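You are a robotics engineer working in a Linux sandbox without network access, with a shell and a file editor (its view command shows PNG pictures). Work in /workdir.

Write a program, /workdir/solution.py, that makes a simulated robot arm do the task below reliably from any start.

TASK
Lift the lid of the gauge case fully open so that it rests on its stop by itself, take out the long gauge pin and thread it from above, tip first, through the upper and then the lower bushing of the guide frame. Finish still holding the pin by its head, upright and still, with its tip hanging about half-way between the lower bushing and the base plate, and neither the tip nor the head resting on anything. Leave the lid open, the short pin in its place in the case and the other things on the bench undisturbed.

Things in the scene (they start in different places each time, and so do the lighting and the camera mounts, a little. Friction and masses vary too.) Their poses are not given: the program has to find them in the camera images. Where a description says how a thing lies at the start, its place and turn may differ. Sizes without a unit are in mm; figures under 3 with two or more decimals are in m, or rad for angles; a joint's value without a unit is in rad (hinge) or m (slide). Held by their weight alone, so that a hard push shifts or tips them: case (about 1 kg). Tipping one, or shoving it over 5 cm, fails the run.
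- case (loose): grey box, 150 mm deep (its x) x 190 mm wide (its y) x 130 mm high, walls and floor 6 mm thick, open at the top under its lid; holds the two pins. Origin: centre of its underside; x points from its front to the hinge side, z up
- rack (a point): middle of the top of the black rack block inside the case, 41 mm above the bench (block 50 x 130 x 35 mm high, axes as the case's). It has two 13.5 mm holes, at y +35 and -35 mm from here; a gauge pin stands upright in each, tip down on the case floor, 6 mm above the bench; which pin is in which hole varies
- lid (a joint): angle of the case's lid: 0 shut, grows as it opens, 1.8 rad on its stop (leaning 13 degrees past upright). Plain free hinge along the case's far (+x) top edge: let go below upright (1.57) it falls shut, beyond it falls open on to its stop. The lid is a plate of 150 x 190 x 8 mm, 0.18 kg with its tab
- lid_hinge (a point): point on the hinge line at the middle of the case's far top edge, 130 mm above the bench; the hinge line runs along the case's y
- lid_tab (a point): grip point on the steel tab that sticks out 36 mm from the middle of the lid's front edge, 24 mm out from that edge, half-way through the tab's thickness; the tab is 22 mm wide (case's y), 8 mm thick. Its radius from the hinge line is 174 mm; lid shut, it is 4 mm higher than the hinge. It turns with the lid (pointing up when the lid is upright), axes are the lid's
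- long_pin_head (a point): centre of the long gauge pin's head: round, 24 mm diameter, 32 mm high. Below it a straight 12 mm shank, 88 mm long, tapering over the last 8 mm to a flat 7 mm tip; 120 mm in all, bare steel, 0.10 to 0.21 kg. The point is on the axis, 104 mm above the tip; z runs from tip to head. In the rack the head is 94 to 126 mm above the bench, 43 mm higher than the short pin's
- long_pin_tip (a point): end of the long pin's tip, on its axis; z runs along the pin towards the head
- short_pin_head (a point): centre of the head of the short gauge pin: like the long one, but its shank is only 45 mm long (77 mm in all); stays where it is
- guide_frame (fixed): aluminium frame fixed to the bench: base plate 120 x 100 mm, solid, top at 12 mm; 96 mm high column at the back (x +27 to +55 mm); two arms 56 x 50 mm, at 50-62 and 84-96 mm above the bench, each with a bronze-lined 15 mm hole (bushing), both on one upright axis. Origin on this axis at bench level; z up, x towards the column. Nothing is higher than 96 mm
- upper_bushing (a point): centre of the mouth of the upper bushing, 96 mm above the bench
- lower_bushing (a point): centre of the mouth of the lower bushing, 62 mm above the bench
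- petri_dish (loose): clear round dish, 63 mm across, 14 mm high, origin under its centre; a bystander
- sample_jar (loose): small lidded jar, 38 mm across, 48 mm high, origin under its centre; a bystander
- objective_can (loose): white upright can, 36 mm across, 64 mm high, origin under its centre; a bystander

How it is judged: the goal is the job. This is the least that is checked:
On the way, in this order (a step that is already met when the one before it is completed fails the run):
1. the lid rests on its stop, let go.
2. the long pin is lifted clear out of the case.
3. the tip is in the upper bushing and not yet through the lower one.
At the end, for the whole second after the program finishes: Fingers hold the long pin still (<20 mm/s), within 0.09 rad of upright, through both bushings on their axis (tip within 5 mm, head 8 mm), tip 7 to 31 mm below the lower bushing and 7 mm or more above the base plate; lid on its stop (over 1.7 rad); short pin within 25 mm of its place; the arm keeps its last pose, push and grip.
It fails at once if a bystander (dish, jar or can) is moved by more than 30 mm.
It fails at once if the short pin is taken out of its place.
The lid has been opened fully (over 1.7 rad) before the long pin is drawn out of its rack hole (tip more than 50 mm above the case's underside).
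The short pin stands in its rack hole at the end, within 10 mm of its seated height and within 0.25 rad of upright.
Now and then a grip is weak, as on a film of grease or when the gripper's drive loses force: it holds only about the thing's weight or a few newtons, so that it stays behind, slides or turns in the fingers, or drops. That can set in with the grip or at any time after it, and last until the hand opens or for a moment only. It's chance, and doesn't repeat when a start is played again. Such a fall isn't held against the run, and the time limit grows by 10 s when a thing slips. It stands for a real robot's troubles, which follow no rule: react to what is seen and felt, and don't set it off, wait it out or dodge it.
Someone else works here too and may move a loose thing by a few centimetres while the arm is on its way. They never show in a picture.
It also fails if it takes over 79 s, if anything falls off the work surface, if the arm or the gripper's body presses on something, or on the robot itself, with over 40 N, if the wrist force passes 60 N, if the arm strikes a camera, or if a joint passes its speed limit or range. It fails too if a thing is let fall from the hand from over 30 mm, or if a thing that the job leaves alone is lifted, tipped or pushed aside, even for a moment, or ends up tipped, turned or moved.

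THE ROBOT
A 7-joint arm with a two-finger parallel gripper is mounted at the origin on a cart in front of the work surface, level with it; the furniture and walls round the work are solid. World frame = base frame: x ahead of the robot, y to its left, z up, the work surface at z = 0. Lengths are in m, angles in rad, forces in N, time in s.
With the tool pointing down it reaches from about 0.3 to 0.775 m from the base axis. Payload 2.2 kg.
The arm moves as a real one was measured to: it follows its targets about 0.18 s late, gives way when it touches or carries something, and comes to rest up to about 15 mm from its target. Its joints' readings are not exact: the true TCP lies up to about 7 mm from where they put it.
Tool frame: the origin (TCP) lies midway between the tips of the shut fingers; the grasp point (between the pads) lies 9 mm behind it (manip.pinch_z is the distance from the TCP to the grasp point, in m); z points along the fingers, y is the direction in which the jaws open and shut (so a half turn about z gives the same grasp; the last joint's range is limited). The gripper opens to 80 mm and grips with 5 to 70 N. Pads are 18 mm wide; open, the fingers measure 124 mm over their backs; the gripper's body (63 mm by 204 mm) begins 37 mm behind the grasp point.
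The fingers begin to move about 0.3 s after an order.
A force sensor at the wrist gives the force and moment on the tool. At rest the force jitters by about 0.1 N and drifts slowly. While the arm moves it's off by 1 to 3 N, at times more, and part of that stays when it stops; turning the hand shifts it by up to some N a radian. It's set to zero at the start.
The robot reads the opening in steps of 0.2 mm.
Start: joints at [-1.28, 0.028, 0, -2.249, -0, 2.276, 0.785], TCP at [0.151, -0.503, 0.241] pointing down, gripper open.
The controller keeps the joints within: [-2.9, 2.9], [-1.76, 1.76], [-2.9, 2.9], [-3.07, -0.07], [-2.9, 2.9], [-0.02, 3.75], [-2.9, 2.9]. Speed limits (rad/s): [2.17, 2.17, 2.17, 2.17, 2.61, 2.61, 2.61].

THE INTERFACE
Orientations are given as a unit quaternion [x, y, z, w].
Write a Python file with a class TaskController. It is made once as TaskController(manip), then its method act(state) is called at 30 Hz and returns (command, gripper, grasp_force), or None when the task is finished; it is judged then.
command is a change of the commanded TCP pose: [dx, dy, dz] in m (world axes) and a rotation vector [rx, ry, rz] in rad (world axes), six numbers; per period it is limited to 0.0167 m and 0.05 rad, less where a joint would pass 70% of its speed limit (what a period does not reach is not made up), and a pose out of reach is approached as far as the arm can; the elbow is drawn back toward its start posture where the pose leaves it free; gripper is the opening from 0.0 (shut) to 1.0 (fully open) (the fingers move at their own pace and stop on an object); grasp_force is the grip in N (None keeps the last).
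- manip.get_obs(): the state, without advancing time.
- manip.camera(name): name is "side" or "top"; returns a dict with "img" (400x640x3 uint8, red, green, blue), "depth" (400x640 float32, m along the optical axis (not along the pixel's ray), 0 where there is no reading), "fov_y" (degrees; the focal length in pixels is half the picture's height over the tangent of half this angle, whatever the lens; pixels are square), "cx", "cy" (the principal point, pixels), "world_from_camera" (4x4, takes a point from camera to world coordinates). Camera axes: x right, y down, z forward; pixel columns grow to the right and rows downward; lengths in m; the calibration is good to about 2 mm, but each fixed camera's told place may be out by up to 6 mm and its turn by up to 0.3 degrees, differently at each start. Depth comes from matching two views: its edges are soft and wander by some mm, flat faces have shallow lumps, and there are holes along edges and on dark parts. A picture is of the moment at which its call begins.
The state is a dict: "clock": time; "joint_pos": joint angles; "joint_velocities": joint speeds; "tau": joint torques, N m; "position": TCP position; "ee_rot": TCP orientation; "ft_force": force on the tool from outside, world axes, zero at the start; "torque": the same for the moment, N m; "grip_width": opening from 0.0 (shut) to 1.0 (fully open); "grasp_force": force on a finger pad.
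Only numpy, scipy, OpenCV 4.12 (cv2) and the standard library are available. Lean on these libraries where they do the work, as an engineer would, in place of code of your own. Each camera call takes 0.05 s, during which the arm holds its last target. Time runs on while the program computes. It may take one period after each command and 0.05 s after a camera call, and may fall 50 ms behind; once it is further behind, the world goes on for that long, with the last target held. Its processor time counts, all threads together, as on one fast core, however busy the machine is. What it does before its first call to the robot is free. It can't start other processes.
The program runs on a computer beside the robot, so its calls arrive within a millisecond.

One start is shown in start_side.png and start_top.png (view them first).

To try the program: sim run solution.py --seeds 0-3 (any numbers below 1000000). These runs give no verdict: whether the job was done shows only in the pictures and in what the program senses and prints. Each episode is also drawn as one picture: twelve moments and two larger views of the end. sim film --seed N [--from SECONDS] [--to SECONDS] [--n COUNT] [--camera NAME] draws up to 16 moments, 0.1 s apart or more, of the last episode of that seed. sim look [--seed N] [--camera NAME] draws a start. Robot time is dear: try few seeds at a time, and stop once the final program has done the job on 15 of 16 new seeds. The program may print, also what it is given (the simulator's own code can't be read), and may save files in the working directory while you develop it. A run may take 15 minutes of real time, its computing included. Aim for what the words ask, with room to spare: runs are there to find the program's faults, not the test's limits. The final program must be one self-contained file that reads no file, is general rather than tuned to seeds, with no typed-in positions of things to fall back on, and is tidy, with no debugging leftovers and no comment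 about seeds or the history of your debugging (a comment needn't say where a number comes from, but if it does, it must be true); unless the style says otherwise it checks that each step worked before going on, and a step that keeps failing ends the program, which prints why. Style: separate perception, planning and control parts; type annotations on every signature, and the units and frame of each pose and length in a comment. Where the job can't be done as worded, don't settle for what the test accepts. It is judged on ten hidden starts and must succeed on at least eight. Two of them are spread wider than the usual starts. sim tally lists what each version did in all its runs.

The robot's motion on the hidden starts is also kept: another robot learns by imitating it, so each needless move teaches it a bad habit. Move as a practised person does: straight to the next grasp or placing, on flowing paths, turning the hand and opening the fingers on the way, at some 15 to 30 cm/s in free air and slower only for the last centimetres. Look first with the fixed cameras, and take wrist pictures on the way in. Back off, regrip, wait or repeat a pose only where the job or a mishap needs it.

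View /workdir/start_side.png

View /workdir/start_top.png

```bash
cd /workdir; ls -la; sim --help; sim run --help; sim film --help; sim look --help; nproc; python3 -c "import cv2, scipy, numpy; print(cv2.__version__, scipy.__version__, numpy.__version__)"; pip list 2>/dev/null
```

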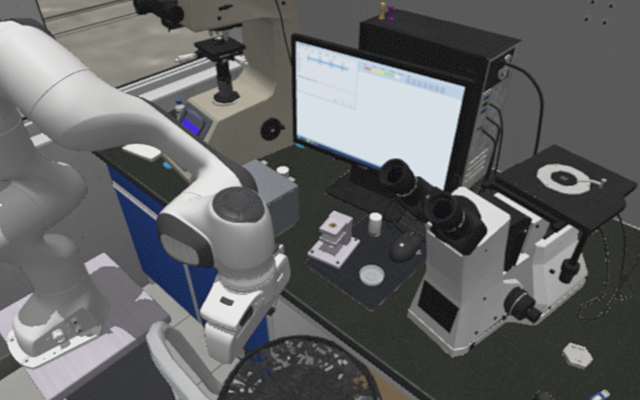

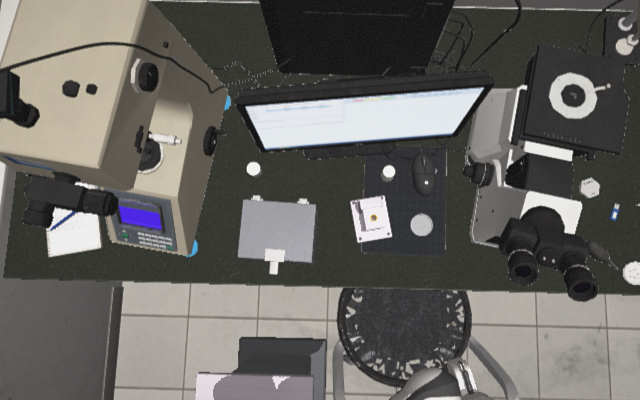

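```text
total 808
drwxr-xr-x  3 agent agent   4096 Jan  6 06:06 .
drwxr-xr-x 23 root  root    4096 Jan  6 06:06 ..
drwxr-xr-x  2 agent agent   4096 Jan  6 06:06 pics
-rw-r--r--  1 agent agent 416744 Jan  1  1970 start_side.png
-rw-r--r--  1 agent agent 394511 Jan  1  1970 start_top.png
usage: sim [-h] {run,look,film,tally} ...

positional arguments:
  {run,look,film,tally}

options:
  -h, --help            show this help message and exit
usage: sim run [-h] [--seeds SEEDS] [--film] program

positional arguments:
  program

options:
  -h, --help     show this help message and exit
  --seeds SEEDS
  --film
usage: sim film [-h] [--seed SEED] [--from START] [--to STOP] [--n N]
                [--camera CAMERA]

options:
  -h, --help       show this help message and exit
  --seed SEED
  --from START
  --to STOP
  --n N
  --camera CAMERA
usage: sim look [-h] [--seed SEED] [--camera CAMERA]

options:
  -h, --help       show this help message and exit
  --seed SEED
  --camera CAMERA
4
4.12.0 1.16.1 2.3.5
```

```bash
cd /workdir; mkdir -p data; cat > cap.py <<'E'
import numpy as np, pickle, time, os, glob
class TaskController:
    def __init__(s, manip):
        s.m=manip
        print([a for a in dir(manip) if not a.startswith('_')], manip.pinch_z)
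    def act(s, st):
        d={n:s.m.camera(n) for n in('top','side')}
        d['top2']=s.m.camera('top'); d['st']=st
        k=len(glob.glob('/workdir/data/c*.pkl'))
        pickle.dump(d,open(f'/workdir/data/c{k}_{os.getpid()}.pkl','wb'))
        if k==0:
            print(st)
            for n in('top','side'): print({a:b for a,b in d[n].items() if a not in('img','depth')})
        return None
E
time sim run cap.py --seeds 0-7; ls data pics; sim tally
```

```text
seed 0: ran (1.45 s)
  peaks (forces smoothed over 0.04 s; joint_speed as a share of its limit): {'wrist_N': 0.1, 'joint_speed': 0.0}
  printed:
    ['MotionError', 'camera', 'get_obs', 'pinch_z'] 0.0088
seed 1: ran (1.45 s)
  peaks (forces smoothed over 0.04 s; joint_speed as a share of its limit): {'wrist_N': 0.1, 'joint_speed': 0.0}
  printed:
    ['MotionError', 'camera', 'get_obs', 'pinch_z'] 0.0088
seed 2: ran (1.45 s)
  peaks (forces smoothed over 0.04 s; joint_speed as a share of its limit): {'wrist_N': 0.1, 'joint_speed': 0.0}
  printed:
    ['MotionError', 'camera', 'get_obs', 'pinch_z'] 0.0088
    {'clock': 0.0, 'joint_pos': array([-1.28009110e+00,  2.64446794e-02,  1.14398897e-04, -2.24804040e+00,
           -4.85282317e-06,  2.27616553e+00,  7.85401567e-01]), 'joint_velocities': array([ 0.00114708,  0.00061205,  0.00100739, -0.00134956,  0.00089916,
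           -0.00028917, -0.00011689]), 'tau': array([-2.28896619e-02, -2.88756397e+01,  1.13483076e-02,  2.06871695e+01,
            4.81269112e-01,  2.21240760e+00,  1.96740027e-01]), 'position': array([ 0.15064021, -0.50329994,  0.24209798]), 'ee_rot': array([ 8.02101997e-01, -5.97186471e-01,  6.73747815e-04,  5.02039451e-04]), 'ft_force': array([0., 0., 0.]), 'torque': array([ 0.00058458,  0.00304978, -0.00166102]), 'grasp_force': 0.0, 'grip_width': 1.0002484472049689}
    {'fov_y': 43.340535113825, 'cx': 334.50662629651725, 'cy': 203.17804695070825, 'world_from_camera': array([[-0.02915066, -0.98832922,  0.14951788,  0.38899421],
           [-0.999549  ,  0.02990139,  0.00277496, -0.22373582],
           [-0.00721336, -0.14936955, -0.98875513,  1.42725865],
           [ 0.        ,  0.        ,  0.        ,  1.        ]])}
    {'fov_y': 45.18788027721154, 'cx': 317.91755946117604, 'cy': 198.66249114608428, 'world_from_camera': array([[ 0.6805539 , -0.47045671,  0.56170889, -0.13943464],
           [-0.73251709, -0.4198315 ,  0.53587333, -0.91945194],
           [-0.01628212, -0.77615204, -0.63033554,  0.95687004],
           [ 0.        ,  0.        ,  0.        ,  1.        ]])}
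seed 3: ran (1.45 s)
  peaks (forces smoothed over 0.04 s; joint_speed as a share of its limit): {'wrist_N': 0.1, 'joint_speed': 0.0}
  printed:
    ['MotionError', 'camera', 'get_obs', 'pinch_z'] 0.0088
seed 4: ran (1.45 s)
  peaks (forces smoothed over 0.04 s; joint_speed as a share of its limit): {'wrist_N': 0.1, 'joint_speed': 0.0}
  printed:
    ['MotionError', 'camera', 'get_obs', 'pinch_z'] 0.0088
seed 5: ran (1.45 s)
  peaks (forces smoothed over 0.04 s; joint_speed as a share of its limit): {'wrist_N': 0.1, 'joint_speed': 0.0}
  printed:
    ['MotionError', 'camera', 'get_obs', 'pinch_z'] 0.0088
seed 6: ran (1.45 s)
  peaks (forces smoothed over 0.04 s; joint_speed as a share of its limit): {'wrist_N': 0.1, 'joint_speed': 0.0}
  printed:
    ['MotionError', 'camera', 'get_obs', 'pinch_z'] 0.0088
seed 7: ran (1.45 s)
  peaks (forces smoothed over 0.04 s; joint_speed as a share of its limit): {'wrist_N': 0.1, 'joint_speed': 0.0}
  printed:
    ['MotionError', 'camera', 'get_obs', 'pinch_z'] 0.0088
8 run
data:
c0_882.pkl
c1_879.pkl
c2_880.pkl
c3_885.pkl
c4_918.pkl
c5_921.pkl
c6_924.pkl
c7_927.pkl

pics:
version 1, cap.py: 8 runs, on seeds 0-7; peak wrist force 0 N, highest fall 0 mm, largest shift of a thing to be left alone 0 mm
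The program as it stands hasn't run.

real	0m52.077s
user	0m0.094s
sys	0m0.023s
```

```bash
cd /workdir; cat > v.py <<'E'
import pickle,glob,cv2,numpy as np
F=sorted(glob.glob('data/c*.pkl'))
def cloud(c):
    d=c['depth'];f=200/np.tan(np.radians(c['fov_y'])/2);v,u=np.mgrid[:400,:640]
    P=np.stack([(u-c['cx'])/f*d,(v-c['cy'])/f*d,d],-1);T=c['world_from_camera']
    return P@T[:3,:3].T+T[:3,3]
if __name__=='__main__':
  rows=[];r2=[]
  for f in F:
    d=pickle.load(open(f,'rb'));c=d['top'];P=cloud(c)
    im=cv2.resize(c['img'][120:310,190:490,::-1],None,fx=1.6,fy=1.6,interpolation=cv2.INTER_CUBIC)
    z=cv2.applyColorMap(np.clip(P[120:310,190:490,2]/.16*255+20,0,255).astype('u1'),cv2.COLORMAP_TURBO);z[c['depth'][120:310,190:490]==0]=0
    z=cv2.resize(z,None,fx=1.6,fy=1.6,interpolation=cv2.INTER_NEAREST)
    s=cv2.resize(d['side']['img'][130:320,170:470,::-1],None,fx=1.6,fy=1.6,interpolation=cv2.INTER_CUBIC)
    rows.append(np.hstack([im,z,s]))
    print(c['world_from_camera'][:3,3],c['fov_y'],d['side']['world_from_camera'][:3,3])
  cv2.imwrite('a.png',np.vstack(rows[:4]));cv2.imwrite('b.png',np.vstack(rows[4:]))
E
python3 v.py; ls pics
```

View /workdir/a.png

View /workdir/b.png

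```text
[ 0.38899421 -0.22373582  1.42725865] 43.340535113825 [-0.13943464 -0.91945194  0.95687004]
[ 0.40294606 -0.20552066  1.40287343] 43.340535113825 [-0.16209601 -0.91939089  0.9385804 ]
[ 0.40272229 -0.21621125  1.39838968] 43.340535113825 [-0.14451371 -0.91439929  0.96178296]
[ 0.40424452 -0.22416194  1.42217555] 43.340535113825 [-0.16248202 -0.92190867  0.95356654]
[ 0.40491236 -0.21800452  1.39498742] 43.340535113825 [-0.15549658 -0.91312889  0.96234505]
[ 0.37933148 -0.21782     1.42499562] 43.340535113825 [-0.13355788 -0.92459328  0.94766319]
[ 0.38711154 -0.23654365  1.42589376] 43.340535113825 [-0.15924815 -0.92445141  0.96279993]
[ 0.40404226 -0.20728563  1.39511085] 43.340535113825 [-0.16029631 -0.93840668  0.93283773]
```

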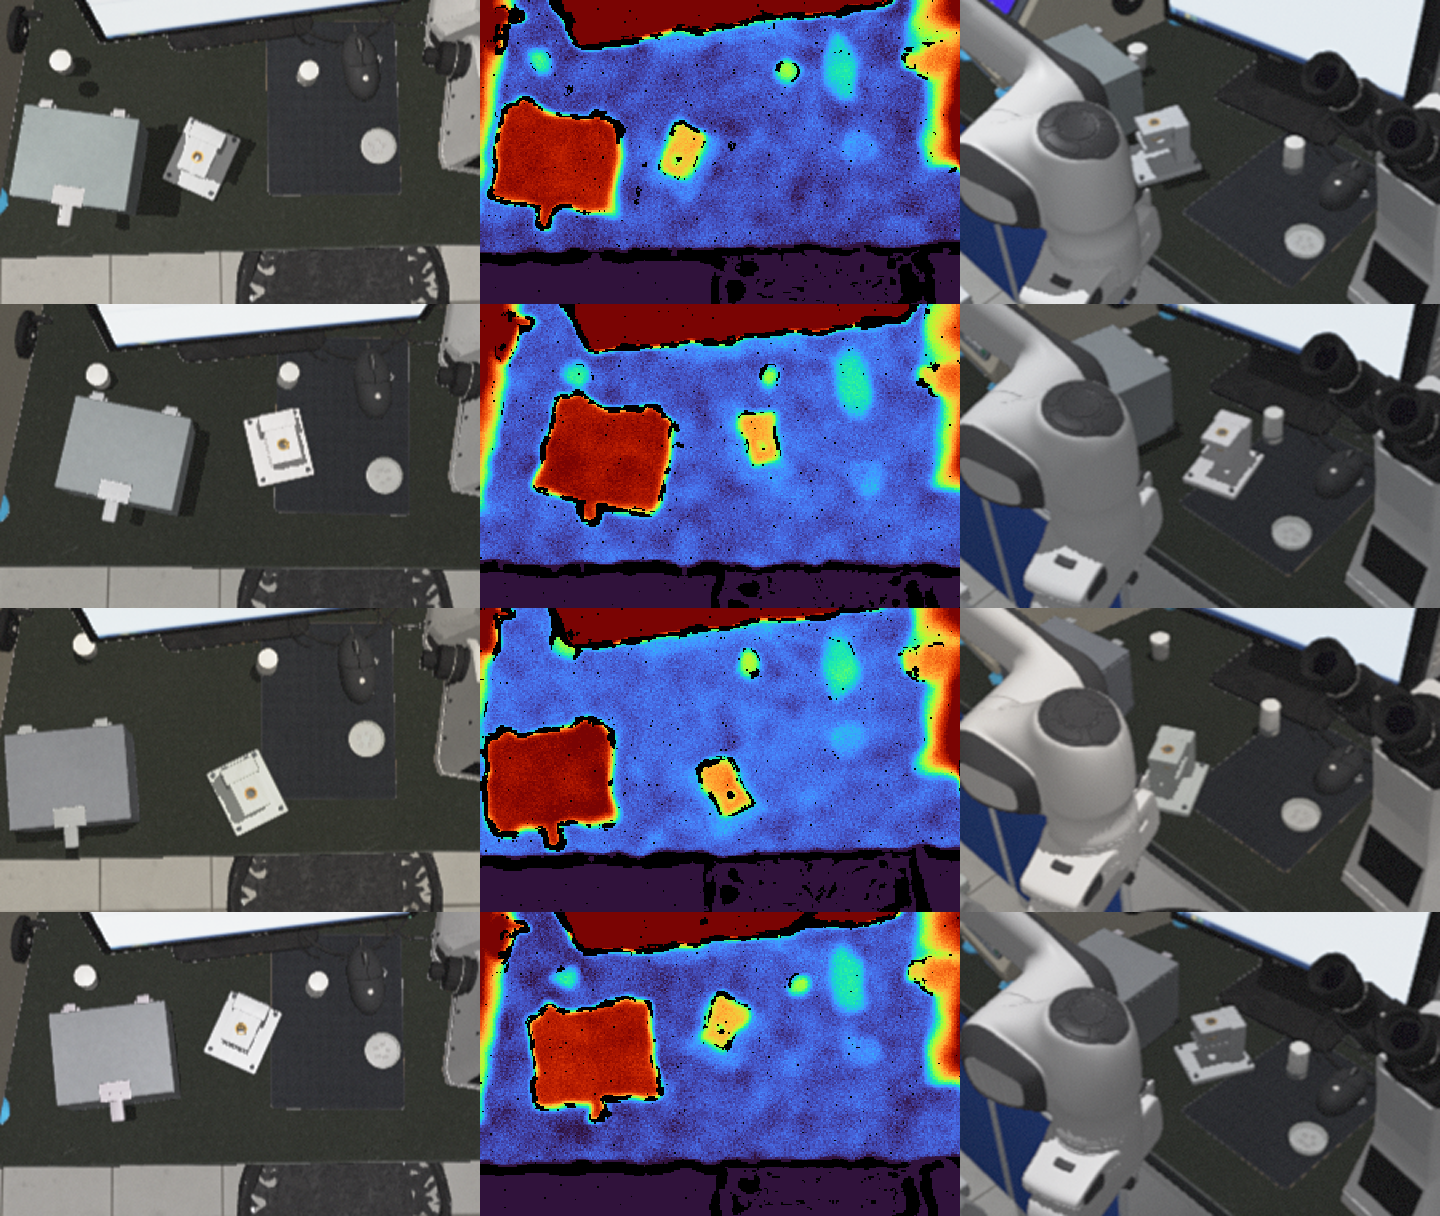

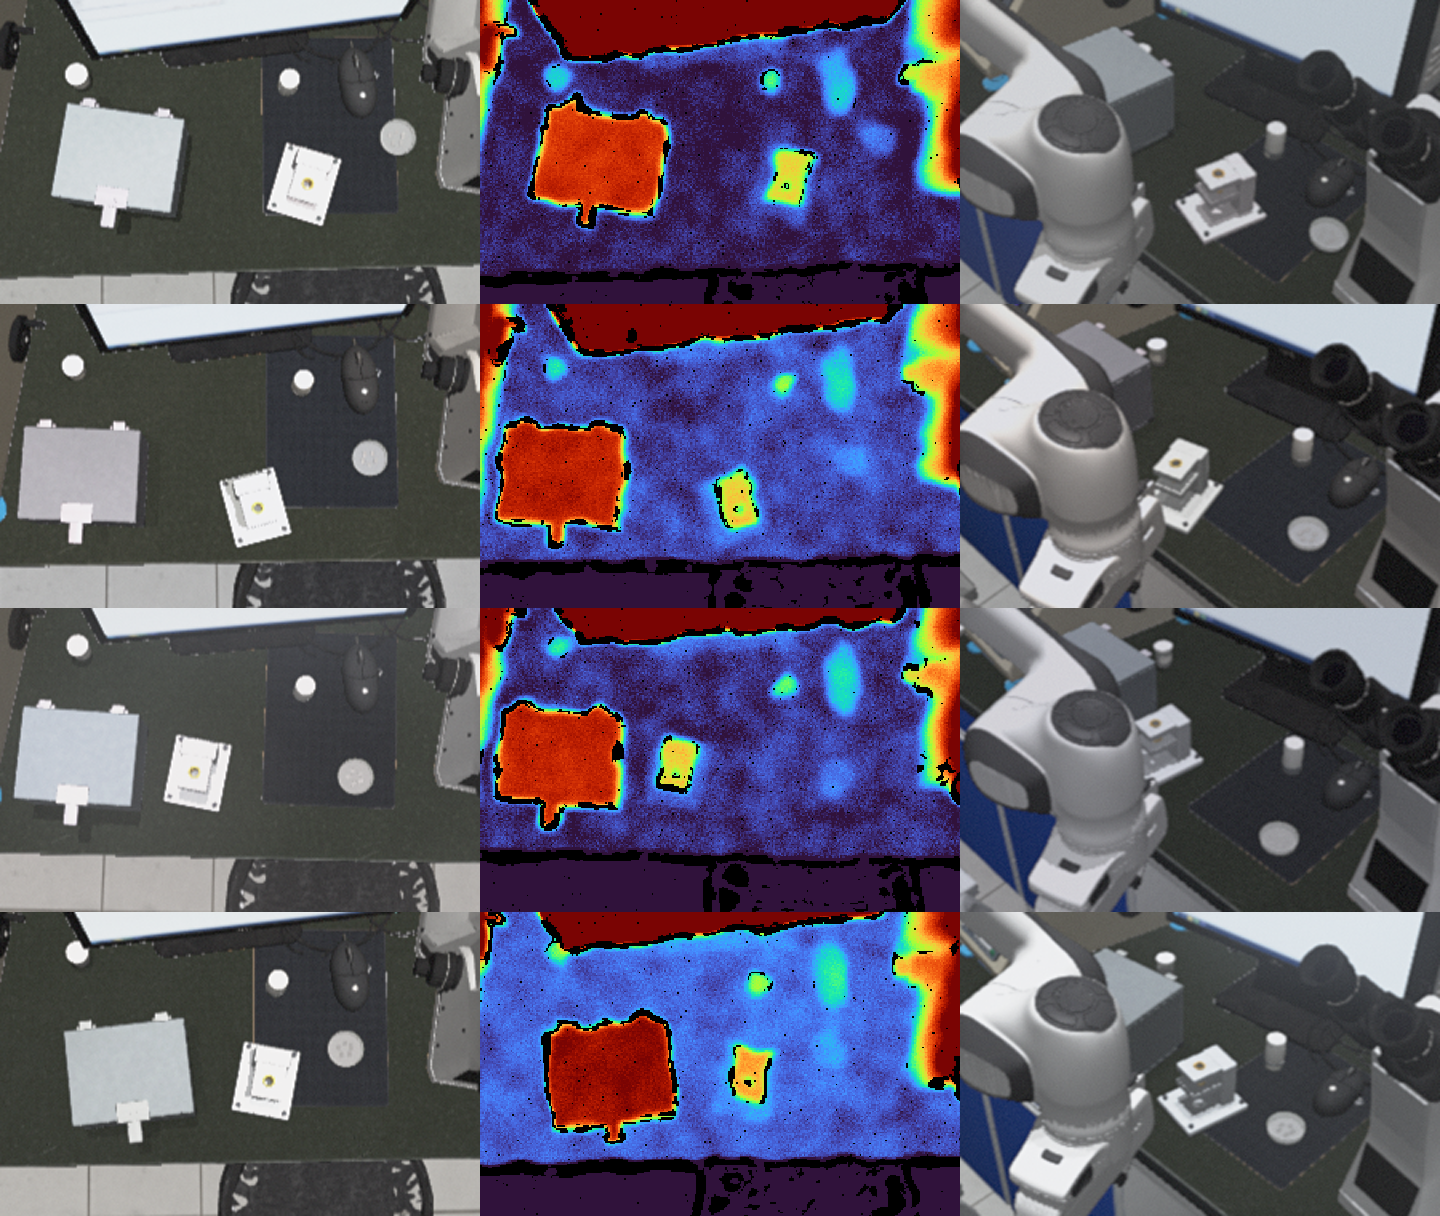

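```bash
cd /workdir; cat > v2.py <<'E'
from v import *
def hm(d):
    H=np.full((450,700),-1.)
    for n in('top','side'):
        P=cloud(d[n])[d[n]['depth']>0]
        i=((1.0-P[:,0])/.002).astype(int);j=((0.6-P[:,1])/.002).astype(int)
        k=(i>=0)&(i<450)&(j>=0)&(j<700)
        np.maximum.at(H,(i[k],j[k]),P[k,2])
    H=cv2.dilate(H,np.ones((2,2)))
    z=cv2.applyColorMap(np.clip(H/.7*255+10,0,255).astype('u1'),cv2.COLORMAP_TURBO);z[H<-.5]=0
    z=cv2.resize(z,None,fx=2,fy=2)
    for x in np.arange(.2,1,.1):
        cv2.line(z,(0,int((1-x)*1000)),(1400,int((1-x)*1000)),(255,255,255));cv2.putText(z,'%.1f'%x,(0,int((1-x)*1000)),0,.5,(255,255,255))
    for y in np.arange(-.7,.6,.1):
        cv2.line(z,(int((.6-y)*1000),0),(int((.6-y)*1000),900),(255,255,255));cv2.putText(z,'%.1f'%y,(int((.6-y)*1000),20),0,.5,(255,255,255))
    return z,H
z,H=hm(pickle.load(open(F[0],'rb')));cv2.imwrite('a.png',z)
np.set_printoptions(linewidth=250)
print('   ',np.arange(60,-80,-5))
for i in range(0,450,15): print(round(1-i*.002,2),np.array([int(100*H[i:i+15,j:j+25].max()) for j in range(0,700,25)]))
ims=[]
for f in F:
    d=pickle.load(open(f,'rb'));c=d['top'];P=cloud(c)
    m=(P[...,2]>.11)&(P[...,2]<.16)&(P[...,0]<.65)&(P[...,0]>.3)&(abs(P[...,1])<.3)
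    n,l,s,_=cv2.connectedComponentsWithStats(m.astype('u1'));k=1+s[1:,4].argmax();print('case',np.median(P[l==k],0),end=' ')
    m=(P[...,2]>.08)&(P[...,2]<.11)&(P[...,0]<.65)&(P[...,0]>.3)&(abs(P[...,1])<.4)
    m=cv2.morphologyEx(m.astype('u1'),cv2.MORPH_OPEN,np.ones((5,5)))
    n,l,s,_=cv2.connectedComponentsWithStats(m.astype('u1'));k=1+s[1:,4].argmax();q=P[l==k];print('frame',np.median(q,0))
    u,v=_[k].astype(int);ims.append(cv2.resize(c['img'][v-30:v+30,u-30:u+30,::-1],None,fx=6,fy=6,interpolation=cv2.INTER_NEAREST))
cv2.imwrite('b.png',np.vstack([np.hstack(ims[:4]),np.hstack(ims[4:])]))
E
python3 v2.py
```

View /workdir/a.png

View /workdir/b.png

```text
    [ 60  55  50  45  40  35  30  25  20  15  10   5   0  -5 -10 -15 -20 -25 -30 -35 -40 -45 -50 -55 -60 -65 -70 -75]
1.0 [  10 -100 -100 -100 -100 -100 -100   39   38   38   38    6   39   42   40   43   44   45   44   46   45    8   15 -100   28   31   31   29]
0.97 [-100   14 -100 -100 -100 -100 -100 -100   40   39   10   40 -100   41   41   42   40 -100   43   41   42   29   16 -100   13   32   32   31]
0.94 [-100   14   17 -100 -100 -100 -100 -100   47   53   10   41   41 -100   43   43   21 -100   43   43   43   43 -100 -100   20   32   32   32]
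0.91 [-100 -100   17 -100   59   62 -100 -100   51   61   42    3   43    3   43   44   44 -100   32   45   33   45 -100   30   23   32   32   32]
0.88 [-100 -100 -100   20   61   63   63   63   63   63   42   43   44    0    5   45   46    2   39   46   40   46 -100    7   31   32   32   32]
0.85 [-100 -100 -100 -100   24   63   63   63   63   63   25   44    7   46    6    9   47   44   46   48   47   48   47   37   32   32   32   33]
0.82 [-100 -100 -100 -100   22   63   63   64   65   64   27   45   46   47   47   48   48   48   49   49   49   49   49   10   32   32   32   32]
0.79 [-100 -100 -100 -100 -100   64   66   68   67   65    3   48   49   49   49   49   49   49   49   49   49   49   47   27   32   32   32   32]
0.76 [-100 -100 -100 -100   31   66   69   71   67   63    5   47   49   49   49   48   48   41   29   26   26   23   23   28   32   32   32   32]
0.73 [   8 -100 -100 -100   23   64   72   71   63   62    6    5   21    0    0    1    0    1    7   14   16    4   26   11   30   30   32   32]
0.7 [   8 -100 -100 -100   22   64   72   63   63   62    7    8    1    2    2    1    1    1    6    7   19   17   28   28   32   32   32   29]
0.67 [-100 -100 -100 -100   21   66   73   63   63   55   13    8   12    3    4    4    1    0    1    1   20   20   30   29   33   33   33   11]
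0.64 [-100 -100 -100   48   48   63   72   63   63   54   14   14   13   10    8    8    2    1    1    1    1   24   31   32   35   35   33    9]
0.61 [20 27  6 15 58 63 63 63 63 14 14 14 14 14  9 10  9  1  1  1  1 36  1 34 37 36 36  7]
0.58 [ 4 28 36 41 51 57 57 60 62 14 15 15 14 14  9 10  9  1  1  1  1 40 40 37 38 38 36  0]
0.55 [17 27 32  5 50 57 57 57 57 19 15 16 16 15  9  9  2  1  1  1  1 40 42 41 40 39 37 30]
0.52 [ 2 21 36 42 48 58 57 57 56 14 14 14 14 14  8  6  2  0  1  1  1  1 44 42 42 42 41 33]
0.49 [ 2  2 24  7 24 57 56 10  9 12 14 14 14 10  1 11  3  2  1  1  1  1 46 47 44 44 42 33]
0.46 [ 0  2  5  7 29 11 30  1  7  1 13 26  3  2  1 12 17  6  2  0  1  0 47 48 46 47 43 34]
0.43 [ 1  4  6  9 12 13 32  2  0  0  1  0  0  0  0  1 18 20  4  0  0  0 45 47 46 48 46  5]
0.4 [  1   3   0  10  12  14  16  35  34  36 -27 -10  -3  31  -6  -1  -1  23  16   0   0   0   0   0  46  46  44  25]
0.37 [ -77  -61  -78  -78   12   17   18   21   39   26   26  -19  -17  -79   37   37  -25   25   28   20  -25  -25  -25  -25  -24  -29 -100  -75]
0.34 [ -77  -78  -77  -49  -78   17  -78   23   24   41   41   30  -77  -10  -79  -77  -24  -25   31   31   21  -25  -25  -26  -26  -28 -100  -63]
0.31 [ -42   53   53  -48  -48  -78  -78  -79   24  -77   44   46   35  -78   -6    0  -23  -21   -1   35   28  -26  -25  -25  -26  -28 -100 -100]
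0.28 [-77  53  53  55 -78 -78 -34 -79 -65 -63  -3  47  50  50 -78   1   5 -21 -25  48  48  35 -25 -25 -25 -28 -47 -74]
0.25 [ 51  13 -77   5  57  58 -78 -76 -76 -56 -52   3  50  50  44  44   5 -25  53  52  51  45 -26 -25 -25 -27 -45 -64]
0.22 [  51   15   21   19   20  -78   60  -76   62  -78  -78  -34  -40   11   55   56   48   57   56   54   51   53   52  -23  -22  -12  -22 -100]
0.19 [ -19  -19   21   25   23   28   28   17   62   63   65   -3  -69  -24   17   57   60   60   59   54   52   54   53   13  -30    2  -22 -100]
0.16 [-78 -15 -11 -10  -6  28  33  36  34  35  66  67  67  67   0   0  63  63  60  51  52  54  53  28  22   8 -20 -76]
0.13 [ -77  -78  -11   -7   -2    0   39   41   38   64   43   67   68   69   69   69   68   66   62   50   52   53   53 -100   17   13    0  -75]
case [0.54885273 0.0374966  0.13862151] frame [0.50138259 0.27369829 0.0960291 ]
case [ 0.56827375 -0.04009368  0.14062762] frame [0.50460821 0.27818329 0.09623845]
case [0.51335607 0.02914939 0.14345306] frame [ 0.50109606 -0.24005354  0.0988344 ]
case [ 0.56930188 -0.02947958  0.13624445] frame [0.50184051 0.31002385 0.09600415]
case [ 0.56606057 -0.05017627  0.12856079] frame [0.50292597 0.28637466 0.09459532]
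case [0.533881   0.02324267 0.13409217] frame [0.51201952 0.33290853 0.09596235]
case [0.54711737 0.01843243 0.13222613] frame [0.50036611 0.23991194 0.09430105]
case [ 0.53464029 -0.08241675  0.14235543] frame [0.49104948 0.23369531 0.09650145]
```

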